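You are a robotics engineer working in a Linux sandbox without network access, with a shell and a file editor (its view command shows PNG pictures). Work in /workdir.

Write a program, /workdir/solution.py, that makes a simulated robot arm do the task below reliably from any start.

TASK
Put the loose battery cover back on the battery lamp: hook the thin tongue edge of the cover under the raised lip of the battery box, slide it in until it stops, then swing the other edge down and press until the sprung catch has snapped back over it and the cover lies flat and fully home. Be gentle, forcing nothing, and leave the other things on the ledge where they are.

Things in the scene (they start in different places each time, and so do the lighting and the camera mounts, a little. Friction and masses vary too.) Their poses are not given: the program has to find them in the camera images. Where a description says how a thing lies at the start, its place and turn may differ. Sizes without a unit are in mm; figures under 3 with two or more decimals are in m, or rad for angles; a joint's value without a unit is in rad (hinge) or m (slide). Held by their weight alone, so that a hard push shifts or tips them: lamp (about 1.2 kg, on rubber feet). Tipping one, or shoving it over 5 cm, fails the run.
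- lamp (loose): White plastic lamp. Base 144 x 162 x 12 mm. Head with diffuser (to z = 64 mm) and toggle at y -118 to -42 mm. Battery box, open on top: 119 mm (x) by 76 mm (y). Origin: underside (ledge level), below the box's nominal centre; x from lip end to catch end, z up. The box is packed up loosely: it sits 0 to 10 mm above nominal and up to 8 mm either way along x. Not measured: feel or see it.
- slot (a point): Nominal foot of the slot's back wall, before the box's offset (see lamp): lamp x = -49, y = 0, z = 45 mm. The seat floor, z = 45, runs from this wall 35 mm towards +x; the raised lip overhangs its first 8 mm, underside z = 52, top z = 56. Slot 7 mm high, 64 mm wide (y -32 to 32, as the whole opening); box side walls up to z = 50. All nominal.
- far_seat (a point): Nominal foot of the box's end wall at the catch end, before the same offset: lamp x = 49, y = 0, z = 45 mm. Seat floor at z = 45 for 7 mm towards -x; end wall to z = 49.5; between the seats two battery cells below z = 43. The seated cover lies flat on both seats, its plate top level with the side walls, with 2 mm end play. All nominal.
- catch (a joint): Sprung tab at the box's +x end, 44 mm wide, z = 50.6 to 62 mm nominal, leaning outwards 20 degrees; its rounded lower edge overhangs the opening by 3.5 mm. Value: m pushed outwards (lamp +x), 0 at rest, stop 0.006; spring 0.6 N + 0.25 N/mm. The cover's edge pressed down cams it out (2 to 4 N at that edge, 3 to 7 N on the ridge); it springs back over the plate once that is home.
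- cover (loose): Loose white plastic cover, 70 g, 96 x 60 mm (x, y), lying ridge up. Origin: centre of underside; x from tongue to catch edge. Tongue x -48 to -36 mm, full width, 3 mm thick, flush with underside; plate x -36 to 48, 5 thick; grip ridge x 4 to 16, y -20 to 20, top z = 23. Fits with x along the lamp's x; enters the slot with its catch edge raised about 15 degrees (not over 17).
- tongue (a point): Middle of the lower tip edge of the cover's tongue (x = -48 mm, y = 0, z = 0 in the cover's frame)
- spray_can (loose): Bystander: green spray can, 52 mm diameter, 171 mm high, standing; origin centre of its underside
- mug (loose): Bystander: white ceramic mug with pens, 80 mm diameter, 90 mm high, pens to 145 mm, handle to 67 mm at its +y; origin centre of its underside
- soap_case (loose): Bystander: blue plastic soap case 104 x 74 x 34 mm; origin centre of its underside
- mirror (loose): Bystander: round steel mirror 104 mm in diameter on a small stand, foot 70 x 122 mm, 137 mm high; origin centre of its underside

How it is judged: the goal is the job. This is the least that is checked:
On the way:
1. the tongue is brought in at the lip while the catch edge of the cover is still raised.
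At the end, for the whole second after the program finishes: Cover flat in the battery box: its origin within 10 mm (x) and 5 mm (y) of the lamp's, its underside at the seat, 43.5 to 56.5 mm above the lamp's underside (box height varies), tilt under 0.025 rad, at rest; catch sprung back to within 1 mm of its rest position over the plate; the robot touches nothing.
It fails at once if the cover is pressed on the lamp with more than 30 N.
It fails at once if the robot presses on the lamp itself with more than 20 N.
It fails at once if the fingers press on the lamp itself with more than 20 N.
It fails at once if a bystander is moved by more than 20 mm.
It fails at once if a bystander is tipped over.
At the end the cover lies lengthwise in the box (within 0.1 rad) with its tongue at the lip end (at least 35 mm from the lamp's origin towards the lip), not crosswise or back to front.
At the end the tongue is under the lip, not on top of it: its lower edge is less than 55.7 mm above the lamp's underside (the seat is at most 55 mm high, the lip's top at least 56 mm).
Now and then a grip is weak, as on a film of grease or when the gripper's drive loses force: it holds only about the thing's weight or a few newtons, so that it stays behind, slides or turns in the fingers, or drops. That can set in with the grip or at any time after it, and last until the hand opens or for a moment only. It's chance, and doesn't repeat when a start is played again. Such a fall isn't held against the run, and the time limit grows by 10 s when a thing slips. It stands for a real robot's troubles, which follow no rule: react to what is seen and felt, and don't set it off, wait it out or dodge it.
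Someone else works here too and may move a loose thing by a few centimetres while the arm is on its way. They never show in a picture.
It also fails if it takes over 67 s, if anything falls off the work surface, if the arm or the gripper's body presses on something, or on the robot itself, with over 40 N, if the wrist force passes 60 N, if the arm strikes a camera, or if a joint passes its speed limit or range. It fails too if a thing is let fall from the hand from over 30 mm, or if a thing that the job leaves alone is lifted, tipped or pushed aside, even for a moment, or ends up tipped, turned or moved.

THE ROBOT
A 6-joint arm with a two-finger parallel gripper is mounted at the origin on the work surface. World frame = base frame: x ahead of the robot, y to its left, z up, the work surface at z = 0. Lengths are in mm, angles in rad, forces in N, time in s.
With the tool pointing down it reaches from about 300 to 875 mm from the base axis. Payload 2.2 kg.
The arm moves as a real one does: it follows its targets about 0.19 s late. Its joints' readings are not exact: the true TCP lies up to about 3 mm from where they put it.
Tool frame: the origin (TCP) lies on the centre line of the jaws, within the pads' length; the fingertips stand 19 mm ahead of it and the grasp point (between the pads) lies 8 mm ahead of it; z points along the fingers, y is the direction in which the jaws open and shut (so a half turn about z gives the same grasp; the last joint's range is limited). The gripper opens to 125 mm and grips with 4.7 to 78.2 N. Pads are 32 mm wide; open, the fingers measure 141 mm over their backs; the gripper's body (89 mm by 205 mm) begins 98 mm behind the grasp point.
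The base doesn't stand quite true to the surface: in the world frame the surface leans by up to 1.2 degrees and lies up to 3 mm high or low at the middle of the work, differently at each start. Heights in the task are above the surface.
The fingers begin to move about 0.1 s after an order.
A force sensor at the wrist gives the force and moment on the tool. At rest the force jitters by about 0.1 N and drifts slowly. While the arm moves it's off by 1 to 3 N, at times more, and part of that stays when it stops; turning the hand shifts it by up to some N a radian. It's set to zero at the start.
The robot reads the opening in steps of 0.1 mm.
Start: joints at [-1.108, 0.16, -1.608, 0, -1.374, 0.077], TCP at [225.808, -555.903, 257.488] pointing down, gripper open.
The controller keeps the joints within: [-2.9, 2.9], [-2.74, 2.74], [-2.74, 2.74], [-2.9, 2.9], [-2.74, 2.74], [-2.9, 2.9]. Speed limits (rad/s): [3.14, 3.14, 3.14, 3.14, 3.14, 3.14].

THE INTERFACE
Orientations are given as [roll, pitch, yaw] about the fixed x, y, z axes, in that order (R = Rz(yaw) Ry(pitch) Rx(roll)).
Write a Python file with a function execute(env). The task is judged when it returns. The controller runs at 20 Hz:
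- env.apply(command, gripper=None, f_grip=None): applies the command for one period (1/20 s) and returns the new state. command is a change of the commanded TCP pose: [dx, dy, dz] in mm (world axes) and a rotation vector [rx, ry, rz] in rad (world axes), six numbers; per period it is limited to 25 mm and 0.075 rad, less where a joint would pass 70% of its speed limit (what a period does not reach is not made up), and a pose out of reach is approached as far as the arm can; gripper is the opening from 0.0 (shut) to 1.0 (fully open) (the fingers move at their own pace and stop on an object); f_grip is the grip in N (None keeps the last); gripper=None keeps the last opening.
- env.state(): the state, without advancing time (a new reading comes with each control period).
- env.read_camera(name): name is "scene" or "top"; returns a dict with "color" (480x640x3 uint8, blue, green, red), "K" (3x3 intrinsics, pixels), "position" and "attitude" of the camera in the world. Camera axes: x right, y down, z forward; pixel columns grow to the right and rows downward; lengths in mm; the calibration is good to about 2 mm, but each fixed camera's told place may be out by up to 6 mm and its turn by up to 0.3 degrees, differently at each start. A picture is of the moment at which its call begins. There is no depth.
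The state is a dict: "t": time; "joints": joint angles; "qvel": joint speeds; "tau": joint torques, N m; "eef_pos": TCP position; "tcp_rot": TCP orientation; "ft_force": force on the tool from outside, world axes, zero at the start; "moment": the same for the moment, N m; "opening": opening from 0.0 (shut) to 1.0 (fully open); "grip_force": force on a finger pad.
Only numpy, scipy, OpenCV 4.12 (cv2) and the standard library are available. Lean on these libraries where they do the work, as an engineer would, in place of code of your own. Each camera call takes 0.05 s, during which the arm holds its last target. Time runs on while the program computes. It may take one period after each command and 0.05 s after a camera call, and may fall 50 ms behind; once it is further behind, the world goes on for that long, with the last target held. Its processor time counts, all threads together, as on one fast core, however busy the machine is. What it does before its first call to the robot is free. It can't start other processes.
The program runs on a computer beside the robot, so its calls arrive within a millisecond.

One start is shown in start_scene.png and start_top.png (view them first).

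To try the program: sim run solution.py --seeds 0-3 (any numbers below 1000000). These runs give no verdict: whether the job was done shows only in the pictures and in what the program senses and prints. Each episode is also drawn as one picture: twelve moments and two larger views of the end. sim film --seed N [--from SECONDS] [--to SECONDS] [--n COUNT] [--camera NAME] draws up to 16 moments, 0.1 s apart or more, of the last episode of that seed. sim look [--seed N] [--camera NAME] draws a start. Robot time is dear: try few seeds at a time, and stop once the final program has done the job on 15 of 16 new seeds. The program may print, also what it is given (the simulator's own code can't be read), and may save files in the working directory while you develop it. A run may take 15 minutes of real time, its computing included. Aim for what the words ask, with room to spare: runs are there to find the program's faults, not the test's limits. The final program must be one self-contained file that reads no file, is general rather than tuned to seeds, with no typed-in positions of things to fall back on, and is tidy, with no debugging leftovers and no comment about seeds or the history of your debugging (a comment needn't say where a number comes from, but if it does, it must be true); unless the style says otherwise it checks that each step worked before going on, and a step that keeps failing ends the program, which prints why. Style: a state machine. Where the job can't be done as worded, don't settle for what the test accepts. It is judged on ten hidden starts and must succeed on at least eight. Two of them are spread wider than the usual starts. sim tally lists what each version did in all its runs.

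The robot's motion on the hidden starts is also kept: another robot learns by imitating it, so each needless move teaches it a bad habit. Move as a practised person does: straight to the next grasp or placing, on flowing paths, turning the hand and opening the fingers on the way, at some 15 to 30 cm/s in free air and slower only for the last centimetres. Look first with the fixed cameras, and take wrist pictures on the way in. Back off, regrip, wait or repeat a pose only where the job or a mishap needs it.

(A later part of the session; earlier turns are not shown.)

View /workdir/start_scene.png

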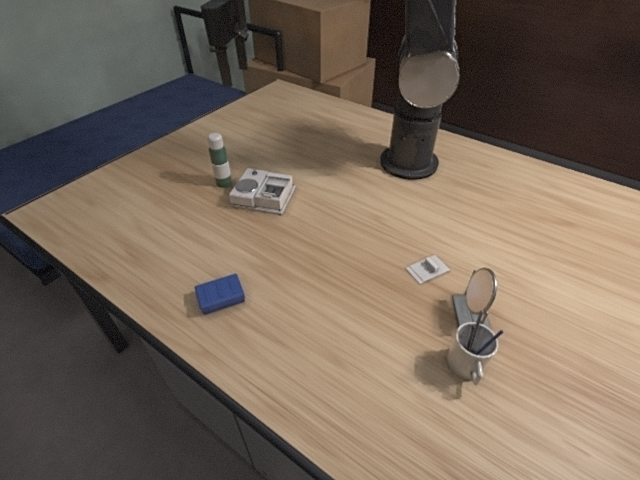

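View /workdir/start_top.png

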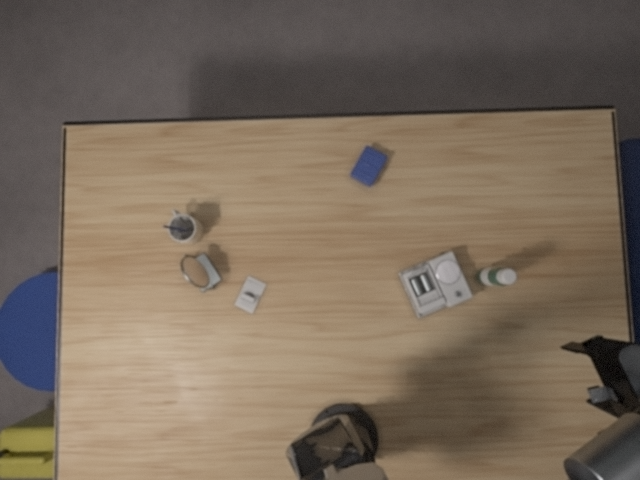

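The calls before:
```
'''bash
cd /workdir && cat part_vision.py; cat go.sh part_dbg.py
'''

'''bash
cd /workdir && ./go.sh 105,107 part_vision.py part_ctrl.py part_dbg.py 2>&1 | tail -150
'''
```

```text
"""Put the battery cover back on the lamp: hook the tongue under the lip, slide it in, press it home.

The lamp and the cover are found by fitting drawn models to the two fixed cameras' pictures; the
last millimetres are felt with the wrist sensor. Lengths in mm, angles in rad, forces in N.
"""
import cv2
import numpy as np
from scipy.spatial.transform import Rotation

cv2.setNumThreads(1)


def rpy(roll, pitch, yaw):
    return Rotation.from_euler("xyz", [roll, pitch, yaw]).as_matrix()


def wrap(angle):
    return (angle + np.pi) % (2 * np.pi) - np.pi


# ---------------------------------------------------------------------------- pictures

CELL = 4.0      # size of a plan view's cells


class View:
    """One picture with its camera. The wooden surface is told from other things by its hue."""

    def __init__(self, env, name):
        shot = env.read_camera(name)
        self.name, self.K = name, np.asarray(shot["K"], float)
        self.pos, self.R = np.asarray(shot["position"], float), rpy(*shot["attitude"])
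        self.blur = 0.9 if name == "top" else 0.55
        blue, green, red = cv2.split(shot["color"].astype(np.float32))
        ratio = (blue + 1) / (red + 1)
        grid = np.stack(np.meshgrid(np.linspace(300, 800, 25), np.linspace(-450, 450, 40), 0.0), -1)
        u, v = np.clip(self.project(grid.reshape(-1, 3)).astype(int), 0, [639, 479]).T
        wood, level = np.median(ratio[v, u]), np.median(green[v, u])
        self.hue = ratio / wood - 1                  # 0 on wood, lit or shaded; about 0.3 on white
        self.brightness = green / level
        self.planes = cv2.merge([(blue - wood * red) * (3 / level), self.brightness])   # whiteness first

    def project(self, points):
        q = (points - self.pos) @ self.R
        return q[..., :2] / q[..., 2:] * self.K[0, 0] + self.K[:2, 2]

    def ray(self, pixel):
        d = self.R @ np.r_[(pixel - self.K[:2, 2]) / self.K[0, 0], 1]
        return d / np.linalg.norm(d)

    def plan(self, image, z, corner, size):
        """The image as seen from straight above on the plane at height z (columns x, rows y)."""
        to_ray = np.c_[[CELL, 0, 0], [0, CELL, 0], np.r_[corner, z] - self.pos]
        return cv2.warpPerspective(image, self.K @ self.R.T @ to_ray, size,
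                                   flags=cv2.INTER_LINEAR | cv2.WARP_INVERSE_MAP)

    def shadowless(self):
        """Planes that show the cover's outline and the black fingers, but little of the hand's shadow."""
        return cv2.merge([np.clip(3.5 * self.hue, -0.3, 1.2), np.minimum(self.brightness, 0.9),
                          1.3 * np.minimum(self.brightness, 0.7)])

    def white(self):
        """1 where the picture shows something pale and colourless, 0 on wood."""
        pale = np.clip((self.brightness - 0.5) / 0.25, 0, 1)
        return np.clip((self.hue - 0.06) / 0.14, 0, 1) * (self.hue < 0.7) * pale


def match_plan(plan, template, yaws):
    """Best (score, xy from the plan's corner, yaw) of a plan-view template, given as template(x, y)."""
    gx, gy = np.meshgrid(*[np.arange(-template.reach, template.reach + 1, CELL)] * 2)
    best = (-1.0, None, None)
    for yaw in yaws:
        c, s = np.cos(yaw), np.sin(yaw)
        weights = template(c * gx + s * gy, c * gy - s * gx).astype(np.float32)
        _, score, _, at = cv2.minMaxLoc(cv2.matchTemplate(plan, weights, cv2.TM_CCORR))
        if score > best[0]:
            best = (score, np.array(at) * CELL + template.reach, yaw)
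    return best


def cover_template(x, y):
    outside = np.maximum(abs(x) - 48, abs(y) - 30)
    body, ring = outside < -1, (outside > 3) & (outside < 14)
    return body / body.sum() - ring / ring.sum()


def lamp_template(x, y):
    """Centred on the lamp's base: a pale rectangle with the dark cells off its middle."""
    outside = np.maximum(abs(x) - 72, abs(y) - 81)
    cells = (abs(x - 14) < 26) & (abs(y - 37) < 28)
    body, ring = (outside < -2) & ~cells, (outside > 6) & (outside < 20)
    return body / body.sum() - ring / ring.sum() - 0.25 * cells / cells.sum()


def footprint_template(x, y):
    return np.clip(0.5 - np.maximum(abs(x) - 48, abs(y) - 30) / CELL, 0, 1)


cover_template.reach, lamp_template.reach, footprint_template.reach = 76, 136, 60


# ---------------------------------------------------------------------------- models

def box(x0, x1, y0, y1, z0, z1):
    """Faces of a box as (shade group, corners), in the order top, +x, -x, +y, -y."""
    return [("z", [(x0, y0, z1), (x1, y0, z1), (x1, y1, z1), (x0, y1, z1)]),
            ("+x", [(x1, y0, z0), (x1, y1, z0), (x1, y1, z1), (x1, y0, z1)]),
            ("-x", [(x0, y1, z0), (x0, y0, z0), (x0, y0, z1), (x0, y1, z1)]),
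            ("+y", [(x1, y1, z0), (x0, y1, z0), (x0, y1, z1), (x1, y1, z1)]),
            ("-y", [(x0, y0, z0), (x1, y0, z0), (x1, y0, z1), (x0, y0, z1)])]


def disc(x, y, z, radius, corners):
    a = np.arange(corners) * 2 * np.pi / corners
    return [(None, np.c_[x + radius * np.cos(a), y + radius * np.sin(a), np.full(corners, z)])]


def unshared(faces):
    return [(None, corners) for _, corners in faces]


class Mesh:
    """The faces of some parts that an eye can see, in drawing order (far to near)."""

    def __init__(self, parts, eye):
        corners, self.part, self.groups = [], [], ["background"]
        for index, faces in parts:
            for group, c in faces:
                c = np.asarray(c, float)
                if np.dot(np.cross(c[1] - c[0], c[2] - c[1]), eye - c[0]) > 0:
                    corners.append(c)
                    self.part += [index] * len(c)
                    self.groups.append(group or str(len(self.groups)))
        self.points, self.part = np.concatenate(corners), np.array(self.part)
        self.ends = np.cumsum([0] + [len(c) for c in corners])
        self.groups = np.array(self.groups)


def lamp_mesh(eye):
    """Part 0 is the base with the head, part 1 the battery box. Sizes not given were fitted to pictures."""
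    base = box(-72, 72, -118, 43.6, 2.5, 12) + disc(66, 36, 12, 4, 6) + disc(-62, 36, 12, 4, 6)
    head = (box(-70.5, 71.6, -116, -42.5, 12, 48.5) + disc(22.3, -80.6, 51.3, 36, 16)
            + disc(-44.8, -82.3, 53, 7, 8))
    inside = box(-14, 42, -32, 32, 0, 35)[:1] + [box(-49, 49, 32, 38, 35, 50)[4],
                                                 box(-49, 49, -38, -32, 35, 50)[3],
                                                 box(-49, -15, -32, 32, 35, 45)[1]]
    a = np.radians([-10, 40, 73, 107, 140, 190])
    for side in (-1, 1) if eye[1] > 0 else (1, -1):
        y, z = side * 14.3 - 13.2 * np.cos(a), 30 + 13.2 * np.sin(a)
        inside += [(None, [(-13, y[i], z[i]), (41, y[i], z[i]), (41, y[i + 1], z[i + 1]),
                           (-13, y[i + 1], z[i + 1])]) for i in range(5)]
    seats = (box(-49, -15, -32, 32, 0, 45)[:1] + box(42, 49, -32, 32, 0, 45)[:1]
             + unshared(box(-49, -39, -32, 32, 0, 45)[:1] + box(-61, -49, -32, 32, 45, 52)[1:2]))
    walls = (box(-61, 59, -38, 38, 10, 50)[1:] + box(-61, 59, 32, 38, 0, 50)[:1]
             + box(-61, 59, -38, -32, 0, 50)[:1] + box(49, 59, -32, 32, 0, 49.5)[:1])
    lip = box(-61, -41.3, -38.5, 38.5, 50, 56)
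    lip[1] = box(-61, -41.3, -38.5, 38.5, 52, 56)[1]
    profile = [(45.5, 51), (47, 61.6), (59, 60.6), (56, 50)]
    catch = [(None, [(x0, -22, z0), (x1, -22, z1), (x1, 22, z1), (x0, 22, z0)])
             for (x0, z0), (x1, z1) in zip(profile, profile[1:])]
    upper = [(0, head), (1, unshared(inside) + seats + walls + lip + catch)]
    return Mesh([(0, base)] + (upper if eye[1] > -40 else upper[::-1]), eye)


def finger(side):
    """A finger on this side of the cover's ridge; it thickens from its tip upwards."""
    faces = []
    for _, corners in box(0, 1, -1, 1, 0, 1):
        x, y, z = np.transpose(corners)
        faces.append((None, np.c_[10 + side * (5.4 + x * (8 + 2.5 * z)), side * y * (16 - 0.8 * z), 6 + 110 * z]))
    return faces


def cover_mesh(eye, held=False):
    """Part 0 is the cover; if it is held, part 1 is the fingers on either side of its ridge."""
    tongue, plate = box(-48, -36, -30, 30, 0, 3), box(-36, 48, -30, 30, 0, 5)
    flat = tongue + plate if eye[0] > -36 else plate + tongue
    upright = [(0, box(4, 16, -20, 20, 5, 23))]
    if held:
        upright = [(1, finger(-1))] + upright + [(1, finger(1))]
    return Mesh([(0, flat)] + (upright if eye[0] > 10 else upright[::-1]), eye)


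def corners_of(x0, x1, y0, y1, z0, z1):
    return np.stack(np.meshgrid([x0, x1], [y0, y1], [z0, z1]), -1).reshape(-1, 3).astype(float)


def silhouette(*solids):
    """Mask of the convex solids whose corners' pixels are given."""
    mask = np.zeros((480, 640), np.uint8)
    for pixels in solids:
        cv2.fillConvexPoly(mask, cv2.convexHull(np.round(pixels).astype(np.int32)), 1)
    return mask > 0


# ---------------------------------------------------------------------------- model fitting

FINE = 4        # drawing pixels per picture pixel
NOISE = 0.15    # of the pictures' whiteness and brightness, against the drawn model


class Drawing:
    """A mesh compared with one picture. The faces' shades are unknown and are solved for.

    place(p) gives the mesh's pixels for the parameters p. Pixels in the mask `hidden` show something
    in front of the mesh, pixels in `clutter` something other than wood behind it. A `backdrop` is the
    same picture without the mesh. `planes` stands in for the view's own.
    """

    def __init__(self, view, mesh, place, hidden=None, clutter=None, backdrop=None, planes=None):
        nothing = np.zeros((480, 640), bool)
        self.view, self.mesh, self.place, self.backdrop = view, mesh, place, backdrop
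        self.hidden = nothing if hidden is None else hidden
        self.clutter = nothing if clutter is None else clutter
        self.planes = view.planes if planes is None else planes

    def frame(self, p):
        pixels = self.place(p)
        self.corner = np.clip(np.floor(pixels.min(0)) - 8, 0, [620, 460]).astype(int)
        end = np.clip(np.ceil(pixels.max(0)) + 9, self.corner + 16, [640, 480]).astype(int)
        self.w, self.h = end - self.corner
        return np.s_[self.corner[1]:end[1], self.corner[0]:end[0]]

    def labels(self, p):
        points = np.round(((self.place(p) - self.corner + 0.5) * FINE - 0.5) * 16).astype(np.int32)
        image = np.zeros((self.h * FINE, self.w * FINE), np.uint8)
        ends = self.mesh.ends
        for i in range(len(ends) - 1):
            cv2.fillConvexPoly(image, points[ends[i]:ends[i + 1]], i + 1, cv2.LINE_8, 4)
        return image

    def shaded(self, p, tables):
        labels = self.labels(p)
        return cv2.merge([cv2.resize(cv2.LUT(labels, table), (self.w, self.h), interpolation=cv2.INTER_AREA)
                          for table in tables])

    def compare(self, p, steps, soften):
        """Gauss-Newton normal equations and the misfit at the parameters p.

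        The misfit is a mean over the pixels; with a backdrop it is their sum, less the bare backdrop's.
        """
        window, n, depth = self.frame(p), len(self.mesh.groups), self.planes.shape[2]
        blur = float(np.hypot(self.view.blur, soften))
        pixel = np.arange(self.h * FINE)[:, None] // FINE * self.w + np.arange(self.w * FINE) // FINE
        share = np.bincount((pixel * n + self.labels(p)).ravel(), minlength=self.w * self.h * n)
        share = cv2.GaussianBlur(share.reshape(self.h, self.w, n).astype(np.float32) / FINE ** 2, (0, 0), blur)
        used = (cv2.dilate((share[..., 0] < 0.5).astype(np.uint8), np.ones((7, 7))) > 0) & ~self.hidden[window]
        share = share[used]

        def soft(planes):
            return (cv2.GaussianBlur(planes[window], (0, 0), soften) if soften else planes[window])[used]

        alike = (self.mesh.groups[:, None] == self.mesh.groups) * (share.sum(0) + 1e-3)
        spread = np.eye(n) - alike / alike.sum(1, keepdims=True)
        tie = 12 * spread.T @ spread + 1e-3 * np.eye(n)
        seen, misfit = soft(self.planes), 0.0
        if self.backdrop is None:
            within = share[:, 0] < 0.1      # the wood's brightness is unknown, but it is not as dark as a finger
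            counted = np.stack([within | ~self.clutter[window][used], within, ~within][:depth]).astype(np.float32)
        else:
            counted, behind = np.ones((depth, len(share)), np.float32), soft(self.backdrop)
            misfit = -np.log1p(((seen - behind) / NOISE) ** 2).sum()
            seen = seen - share[:, :1] * behind
            share[:, 0] = 0
        self.shades, solved = np.zeros((depth + 1, 256), np.float32), []
        self.shades[depth, 0] = 1           # this last table draws the background's share
        for k in range(depth):
            trust = counted[k]
            for _ in range(2):
                weight, weighted = trust, share * trust[:, None]
                inverse = np.linalg.inv(weighted.T @ share + tie)
                self.shades[k, :n] = inverse @ (weighted.T @ seen[:, k])
                error = seen[:, k] - share @ self.shades[k, :n]
                trust = counted[k] / (1 + (error / NOISE) ** 2)
            solved.append((weight, weighted, inverse, error))
            total = counted[k] @ np.log1p((error / NOISE) ** 2)
            misfit += total / max(counted.sum(), 1) if self.backdrop is None else total
        tables = self.shades[:depth + (self.backdrop is not None)]
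        slope = np.zeros((len(share), depth, len(p)), np.float32)
        for i in np.flatnonzero(steps):
            d = np.eye(len(p))[i] * steps[i]
            change = cv2.GaussianBlur(self.shaded(p + d, tables) - self.shaded(p - d, tables), (0, 0), blur)[used]
            if self.backdrop is not None:
                change = change[:, :depth] + change[:, depth:] * behind
            slope[..., i] = change / (2 * steps[i])
        H, g = 0.0, 0.0
        for k, (weight, weighted, inverse, error) in enumerate(solved):
            J = slope[:, k]
            B = weighted.T @ J
            H = H + (J * weight[:, None]).T @ J - B.T @ inverse @ B
            g = g + J.T @ (weight * error)
        return H / NOISE ** 2, g / NOISE ** 2, misfit


def fit(drawings, start, sigma, steps, softening):
    """Refines parameters from coarse to fine and returns them with the misfit.

    Like the searches that use it, this is a generator, so that the arm can move on between slices.
    """
    p, sigma = np.array(start, float), np.array(sigma, float)
    stiffness = 1 / np.maximum(sigma, 1e-6) ** 2
    for soften in softening:
        H, g, misfit = np.diag(stiffness), stiffness * (start - p), 0.0
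        for drawing in drawings:
            dH, dg, dm = drawing.compare(p, steps * (sigma > 0), soften)
            H, g, misfit = H + dH, g + dg, misfit + dm / len(drawings)
            yield
        p = p + np.clip(1.4 * np.linalg.solve(H, g), -8 * steps, 8 * steps)
    return p, misfit


def finish(job):
    """Runs a generator to its end and gives its result."""
    while True:
        try:
            next(job)
        except StopIteration as done:
            return done.value


# A thing as seen has these parameters: x, y, z, roll, pitch, yaw, the battery box's offsets along x
# and z, and a sideways shift in the scene picture that takes up the two cameras' disagreement.
YAW, BOX_X, BOX_Z, SHIFT = 5, 6, 7, 8
STEPS = np.array([1, 1, 1, 0.02, 0.02, 0.02, 1, 1, 0.4])
FREE = 1e3
COVER_SEEN = -150       # misfit against a backdrop below which the cover is taken to be there
AREA, AREA_SIZE = np.array([120.0, -720.0]), (210, 360)     # the part of the surface that is searched
LAMP_HULL = corners_of(-76, 76, -122, 48, 0, 66)
COVER_HULL = corners_of(-60, 60, -42, 42, 0, 23)


def pixels_of(view, points, p, in_box=0):
    local = points + np.multiply.outer(in_box, [p[BOX_X], 0, p[BOX_Z]])
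    return view.project(local @ rpy(*p[3:6]).T + p[:3]) + [p[SHIFT] * (view.name == "scene"), 0]


def drawing_of(view, make_mesh, p, **options):
    mesh = make_mesh((view.pos - p[:3]) @ rpy(*p[3:6]))
    return Drawing(view, mesh, lambda q: pixels_of(view, mesh.points, q, mesh.part), **options)


def find_lamp(top, scene):
    white, n = top.white(), int(150 / CELL)
    plan = top.plan(white, 40, AREA, AREA_SIZE)
    blob = 1.5 * cv2.blur(plan, (n, n)) - cv2.blur(plan, (2 * n, 2 * n))
    corner = np.array(cv2.minMaxLoc(blob)[3]) * CELL + AREA - 180
    score, xy, yaw = match_plan(top.plan(white, 40, corner, (91, 91)), lamp_template,
                                np.radians(np.arange(-180, 180, 6)))
    if score < 0.5:
        return None
    p = np.r_[corner + xy + rpy(0, 0, yaw)[:2, 1] * 37, 0, 0, 0, yaw, 0, 5, 0]
    sigma = [FREE, FREE, FREE, 0.006, 0.006, FREE, 5, 3, 5]
    drawings = [drawing_of(view, lamp_mesh, p) for view in (top, scene)]
    return (yield from fit(drawings, p, sigma, STEPS, [2.5, 2, 1.5, 1, 0.7, 0.5, 0, 0, 0, 0]))[0]


def follow_lamp(before, now, p, hidden):
    """The lamp in a new scene picture, given where it was in an earlier one."""
    reach = 32
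    outline = pixels_of(before, LAMP_HULL, p)
    u0, v0 = np.maximum(outline.min(0).astype(int), reach)
    u1, v1 = np.minimum(outline.max(0).astype(int), [640 - reach, 480 - reach])
    mask = (silhouette(outline) & ~hidden)[v0:v1, u0:u1].astype(np.float32)
    old, new = (cv2.merge([np.clip(view.hue * 4, 0, 1), np.minimum(view.brightness, 1.3)])
                for view in (before, now))
    cost = cv2.matchTemplate(new[v0 - reach:v1 + reach, u0 - reach:u1 + reach], old[v0:v1, u0:u1],
                             cv2.TM_SQDIFF, mask=cv2.merge([mask, mask]))
    moved = np.array(cv2.minMaxLoc(cost)[2]) - reach
    yield
    if np.hypot(*moved) < 1.5:
        return p
    middle = p[:3] + rpy(0, 0, p[YAW]) @ [0, -37, 40]
    ray = now.ray(now.project(middle) + moved)
    p = p + np.r_[now.pos + ray * (middle[2] - now.pos[2]) / ray[2] - middle, np.zeros(6)]
    drawing = drawing_of(now, lamp_mesh, p, hidden=hidden)
    return (yield from fit([drawing], p, [FREE, FREE, 0, 0, 0, FREE, 0, 0, 0], STEPS, [1.5, 1, 0.5, 0, 0]))[0]


def both_ways(p):
    return p, p + np.pi * np.eye(len(p))[YAW]


def ridge_evidence(view, p):
    """Positive where the pose shows the ridge's bright top and the dark step behind the tongue."""

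    def strip(xs, half_width, z):
        points = np.stack(np.meshgrid(xs, np.linspace(-half_width, half_width, 12), z), -1).reshape(1, -1, 3)
        pixels = pixels_of(view, points, p).astype(np.float32)
        return cv2.remap(view.brightness, pixels, None, cv2.INTER_CUBIC).mean()

    ridge = 2 * strip([7, 10, 13], 16, 23) - strip([0, 2, 18, 20], 16, 5) - strip([-1, 1, 19, 21], 16, 23)
    step = strip([-43, -42, -32, -31], 22, 4) - strip([-37.5, -36.5], 22, 3.5)
    return ridge + 2 * step


def find_cover(top, scene):
    """The cover lying on the surface, or None."""
    views = (top, scene)
    plan = np.mean([view.plan(view.white(), 4, AREA, AREA_SIZE) for view in views], 0)
    score, xy, yaw = match_plan(plan, cover_template, np.radians(np.arange(-90, 90, 10)))
    if score < 0.5:
        return None
    p, sigma = np.r_[AREA + xy, 0, 0, 0, yaw, 0, 0, 0], [FREE, FREE, FREE, 0, 0, FREE, 0, 0, 5]
    p, _ = yield from fit([drawing_of(view, cover_mesh, p) for view in views], p, sigma, STEPS, [2, 1.5, 1, 0.5])
    p = max(both_ways(p), key=lambda q: sum(ridge_evidence(view, q) for view in views))
    p, _ = yield from fit([drawing_of(view, cover_mesh, p) for view in views], p, sigma, STEPS, [0.5, 0, 0])
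    return p


def follow_cover(scene, p, hidden):
    """The cover near where it lay before, from the scene picture alone, or None."""
    corner = p[:2] - 152
    plan = scene.plan(scene.white() * ~hidden, p[2] + 4, corner, (77, 77))
    score, xy, yaw = match_plan(plan, cover_template, p[YAW] + np.radians(np.arange(-40, 41, 10)))
    if score < 0.4:
        return None
    p = np.r_[corner + xy, p[2:YAW], yaw, p[YAW + 1:]]
    drawing = drawing_of(scene, cover_mesh, p, hidden=hidden)
    return (yield from fit([drawing], p, [FREE, FREE, 0, 0, 0, FREE, 0, 0, 0], STEPS, [2, 1.5, 1, 0.5, 0, 0]))[0]


def without_cover(view, cover):
    """The view's planes with bare wood in the cover's place."""
    return np.where(silhouette(pixels_of(view, COVER_HULL, cover))[..., None], np.float32([0, 1]), view.planes)


def find_fallen_cover(views, backdrops, lamp, near, arm_mask):
    """The cover, ridge up, on the surface or on the lamp around the pose `near` where it fell; or None."""
    top, before = views[0], backdrops[0]
    white = np.percentile(before[silhouette(pixels_of(top, LAMP_HULL, lamp))], 70, axis=0)
    unlike_before, unlike_white = (np.log1p(((top.planes - other) / NOISE) ** 2).sum(-1) for other in (before, white))
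    gain, corner = ((unlike_before - unlike_white) * ~arm_mask).astype(np.float32), near[:2] - 220
    guesses = []
    for turn in np.radians([-75, -50, -25, 0, 25, 50, 75]):
        yaws = near[YAW] + turn + np.radians([-8, 0, 8])
        _, xy, _ = match_plan(top.plan(gain, lamp[2] + 30, corner, (111, 111)), footprint_template, yaws)
        x, y = (corner + xy - lamp[:2]) @ rpy(0, 0, lamp[YAW])[:2, :2]
        z = lamp[2] + (55 + lamp[BOX_Z] if abs(x) < 75 and abs(y + 38) < 82 else 0)
        score, xy, yaw = match_plan(top.plan(gain, z + 4, corner, (111, 111)), footprint_template, yaws)
        if xy is not None:
            guesses.append((score, np.r_[corner + xy, z, 0, 0, yaw, 0, 0, lamp[SHIFT]]))
    sigma, fits = [FREE, FREE, 10, 0.1, 0.1, FREE, 0, 0, 0], []
    for _, guess in sorted(guesses, key=lambda g: -g[0])[:3]:
        for start in both_ways(guess):
            drawings = [drawing_of(view, cover_mesh, start, backdrop=b) for view, b in zip(views, backdrops)]
            p, misfit = yield from fit(drawings, start, sigma, STEPS, [2, 1.5, 1, 1, 0.5, 0.5, 0, 0])
            nearby = [p + np.r_[rpy(*p[3:6]) @ [x, 0, z], np.zeros(6)] for x in (0, -4, 4, -8, 8) for z in (0, 4)]
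            ridge, p = max(((sum(ridge_evidence(view, q) for view in views), q) for q in nearby), key=lambda r: r[0])
            print('fallen', p, misfit, round(float(ridge), 2))  #DEV
            if misfit < COVER_SEEN and ridge > 0.35 and np.hypot(p[3], p[4]) < 0.45:
                fits.append((misfit * (1 + ridge), p))
    return min(fits, key=lambda f: f[0])[1] if fits else None


def likeliest_place(top, scene, p):
    """Where a thing on the surface is, weighing both cameras' rays and the surface's nominal height."""
    A, b = np.diag([0.0, 0.0, 1.0]), np.zeros(3)
    for view in (top, scene):
        ray = view.ray(pixels_of(view, np.zeros(3), p))
        across = np.eye(3) - np.outer(ray, ray)
        A, b = A + across, b + across @ view.pos
    return np.linalg.solve(A, b)


def tall_things(views, lamp, cover):
    """Points of the plan where both cameras show a bystander at the height of the gripper's body."""
    masks = []
    for view in views:
        known = silhouette(pixels_of(view, LAMP_HULL, lamp), pixels_of(view, COVER_HULL, cover))
        soap = cv2.morphologyEx((view.hue > 1).astype(np.uint8), cv2.MORPH_OPEN, np.ones((9, 9)))
        thin = abs(view.brightness - cv2.medianBlur(view.brightness, 5)) > 0.16
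        mask = ((view.hue > 0.12) | thin) & ~known & (cv2.dilate(soap, np.ones((15, 15))) == 0)
        mask = cv2.morphologyEx(mask.astype(np.uint8), cv2.MORPH_CLOSE, np.ones((11, 11)))
        for outline in cv2.findContours(mask, cv2.RETR_LIST, cv2.CHAIN_APPROX_SIMPLE)[0]:
            if cv2.contourArea(outline) < 4000:     # the mirror shows wood within its rim
                cv2.fillConvexPoly(mask, cv2.convexHull(outline), 1)
        masks.append(cv2.dilate(mask, np.ones((3, 3))))
    tall = np.any([np.all([view.plan(mask, z, AREA, AREA_SIZE) for view, mask in zip(views, masks)], 0)
                   for z in (105, 120, 135)], 0)
    return np.argwhere(tall)[:, ::-1] * CELL + AREA


def distance_to_line(points, start, end):
    """The least distance of the points from the line between start and end, in the plan."""
    way, offsets = (end - start)[:2], points - start[:2]
    along = np.clip(offsets @ way / (way @ way + 1e-9), 0, 1)
    return np.linalg.norm(offsets - np.outer(along, way), axis=1).min(initial=FREE)


#!/bin/bash
# go.sh seeds files...
s=$1; shift; mkdir -p runs; cat "$@" logwrap.py > dev.py; sim run dev.py --seeds $s | tee run.log | grep -v '^    LOG'
python3 - <<'P'
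import re,os
for b in re.split(r'(?m)^(?=seed \d+)',open('run.log').read()):
    m=re.search(r'seed (\d+).*LOG (r_[\d.]+)',b,re.S)
    if m: os.rename(f'runs/{m[2]}.pkl',f'runs/s{m[1]}.pkl')
P

np.set_printoptions(precision=2,suppress=True,linewidth=150)
DBG=[];TR=[]
_ex0=execute
def execute(env):
    try: _ex0(env)
    finally:
        out=[]
        for d,*ps in DBG:
            w=d.frame(ps[-1]); d.compare(ps[-1],np.zeros(len(ps[-1])),0)
            o=np.zeros((100,200),np.float32); a=(d.planes[w][...,1]*(1-.5*d.hidden[w]))[-100:,:100]; b=d.shaded(ps[-1],d.shades[:3])[-100:,:100,1]
            o[:a.shape[0],:a.shape[1]]=a; o[:a.shape[0],100:100+a.shape[1]]=b; out.append(o)
        env.pics.append(('dbg',out,TR))
```

```text
seed 105: ran (58.37 s, 0.27 s of it while the program computed)
  peaks (forces smoothed over 0.04 s; joint_speed as a share of its limit): {'wrist_N': 16.65, 'joint_speed': 0.47}; upsets: ['cover was moved 29 mm at 2.7 s']
  printed:
    L [518.8  263.24  19.92  -0.02   0.     0.    -1.46  -0.01  -0.43] 
    C [ 530.66 -128.42   23.68    0.      0.      0.94    0.      0.     -2.24] [ -2.24  -8.27 -17.73] side 0
    C2 [22.09 18.28  0.    0.    0.    0.    0.    0.    0.  ]
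    touch [-0.08  0.14 -2.42] 0
    hand [-8.44 -6.95  4.34 -0.63  0.  ] [-8.12 -6.79  4.48 -1.5  -0.02] 0.345 0.337
    hand [-5.87 -3.78  4.34 -0.63  0.  ] [-6.09 -3.73  2.63  0.34 -0.06] 0.372 0.361
    land [-0.63  0.2   8.  ]
    wall [-38.02 -42.51  46.76]
    slot [-9.29 -9.07  2.46]
    13.5 s, slide: the tongue stopped -9.3 mm from the end of the slot
    hand [ 1.03 -0.87  4.34 -0.63  0.  ] [ 1.14 -0.54  7.01 -0.12 -0.07] 0.329 0.322
    land [-0.07  0.14  1.65]
    18.9 s, align: the tongue didn't meet the side wall
    found [551.24 -99.67  23.68   0.     0.     0.93   0.     0.    -2.24]
    touch [0.62 0.06 7.64] 0
    25.7 s, grasp: the fingers closed to 0.5 mm, not on the ridge
    found [560.52 -86.67  23.68   0.     0.     0.88   0.     0.    -2.24]
    touch [  0.11   0.16 -10.25] 0
    hand [ 1.54 -0.45  2.49 -0.58  0.  ] [ 1.55 -0.78  2.01 -1.21  0.01] 0.349 0.323
    hand [ 2.96 -1.42  2.49 -0.58  0.  ] [ 2.67 -1.51  4.49  1.13 -0.09] 0.353 0.350
    land [ 0.11 -0.22 -0.76]
    wall [-30.37 -34.88  46.52]
    slot [-9.22 -1.81 -0.1 ]
    38.2 s, slide: the tongue stopped -9.2 mm from the end of the slot
    hand [ 2.44  0.76  2.49 -0.58  0.  ] [ 2.13  0.25  3.14  2.2  -0.12] 0.344 0.326
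    land [-0.06  0.24 -0.16]
    wall [-30.79 -37.17  46.45]
    slot [-9.23 -4.36  0.07]
    46.4 s, slide: the tongue stopped -9.2 mm from the end of the slot
    found [ 552.17 -112.68   23.68    0.      0.      0.96    0.      0.     -2.24]
    touch [0.63 0.37 7.84] 0
    54.3 s, grasp: the fingers closed to 0.5 mm, not on the ridge
    found [561.06 -98.68  23.68   0.     0.     0.95   0.     0.    -2.24]
    touch [0.65 0.28 7.8 ] 0
    57.1 s, grasp: the fingers closed to 0.5 mm, not on the ridge
    Stopped: the cover is not on.
seed 107: ran (66.68 s, 0.23 s of it while the program computed)
  peaks (forces smoothed over 0.04 s; joint_speed as a share of its limit): {'wrist_N': 16.68, 'joint_speed': 0.37}
  printed:
    L [463.95 211.41  -6.11   0.02   0.03   0.21  -2.25   6.05   1.4 ] 
    C [ 427.91 -230.89   -5.58    0.      0.      1.03    0.      0.      0.44] [0.83 2.13 4.11] side 0
    touch [-0.02  0.1   3.62] 0
    hand [ 0.21  7.51  4.02 -0.42  0.  ] [-0.02  7.31  4.01 -0.12 -0.02] 0.261 0.258
    hand [ 0.87  3.55  4.02 -0.42  0.  ] [ 0.96  3.46  2.58 -0.67 -0.  ] 0.413 0.410
    land [ 0.09 -0.09 -6.6 ]
    wall [-24.18 -29.79  46.17]
    slot [13.36  2.83  0.5 ]
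    11.5 s, slide: the tongue stopped 13.4 mm from the end of the slot
    L2 [-9.83  0.31 -0.    0.    0.   -0.04  0.    0.    0.  ]
    hand [-6.59  0.34  4.02 -0.42  0.  ] [-6.8   0.42  5.25  1.39  0.01] 0.319 0.310
    land [ 0.74  0.55 15.65]
    15.5 s, align: the tongue didn't meet the side wall
    found [ 420.92 -242.19   -5.58    0.      0.      1.02    0.      0.      0.44]
    touch [ 0.3   0.31 -9.03] 0
    hand [10.13 16.86 10.91 -0.71  0.  ] [ 9.86 17.01 11.24 -0.74 -0.  ] 0.230 0.220
    L2 [-17.06   2.78  -0.     0.     0.     0.05   0.     0.     0.  ]
    hand [ 9.76  9.84 10.91 -0.71  0.  ] [ 9.91  6.58  7.9  -2.12 -0.06] 0.461 0.410
    29.6 s, land: the tongue didn't meet the seat
    L2 [-15.99   3.34  -0.     0.     0.     0.04   0.     0.     0.  ]
    hand [ 9.76  7.85 10.91 -0.71  0.  ] [10.47  8.04  8.04 -4.58  0.01] 0.394 0.392
    33.2 s, land: the tongue didn't meet the seat
    found [ 419.69 -232.14   -5.58    0.      0.      1.02    0.      0.      0.44]
    touch [-0.07 -0.27 -9.08] 0
    hand [12.15 15.69  7.31 -0.76  0.  ] [11.76 15.82  7.15 -0.51  0.02] 0.240 0.240
    L2 [-16.32   3.28  -0.     0.     0.     0.04   0.     0.     0.  ]
    hand [11.61 10.79  7.31 -0.76  0.  ] [ 9.98  7.44  6.24 -0.77 -0.09] 0.553 0.480
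    47.5 s, land: the tongue didn't meet the seat
    L2 [-15.73   3.63  -0.     0.     0.     0.03   0.     0.     0.  ]
    hand [ 9.69  7.52  7.31 -0.76  0.  ] [10.01  7.59  5.52 -3.8   0.  ] 0.409 0.409
    51.1 s, land: the tongue didn't meet the seat
    found [ 420.99 -232.63   -5.58    0.      0.      1.02    0.      0.      0.44]
    touch [-0.06 -0.24 -9.08] 0
    hand [12.15 15.58  7.7  -0.74  0.  ] [11.65 15.69  7.32 -0.11  0.01] 0.239 0.240
    L2 [-16.39   3.31  -0.     0.     0.     0.04   0.     0.     0.  ]
    hand [12.09 10.87  7.7  -0.74  0.  ] [ 9.54  7.05  6.94  0.16 -0.14] 0.526 0.453
    65.4 s, land: the tongue didn't meet the seat
    Stopped: the cover is not on.
seed 105 drawn, picture: /workdir/pics/film_66_105.png
seed 107 drawn, picture: /workdir/pics/film_66_107.png
2 run
```

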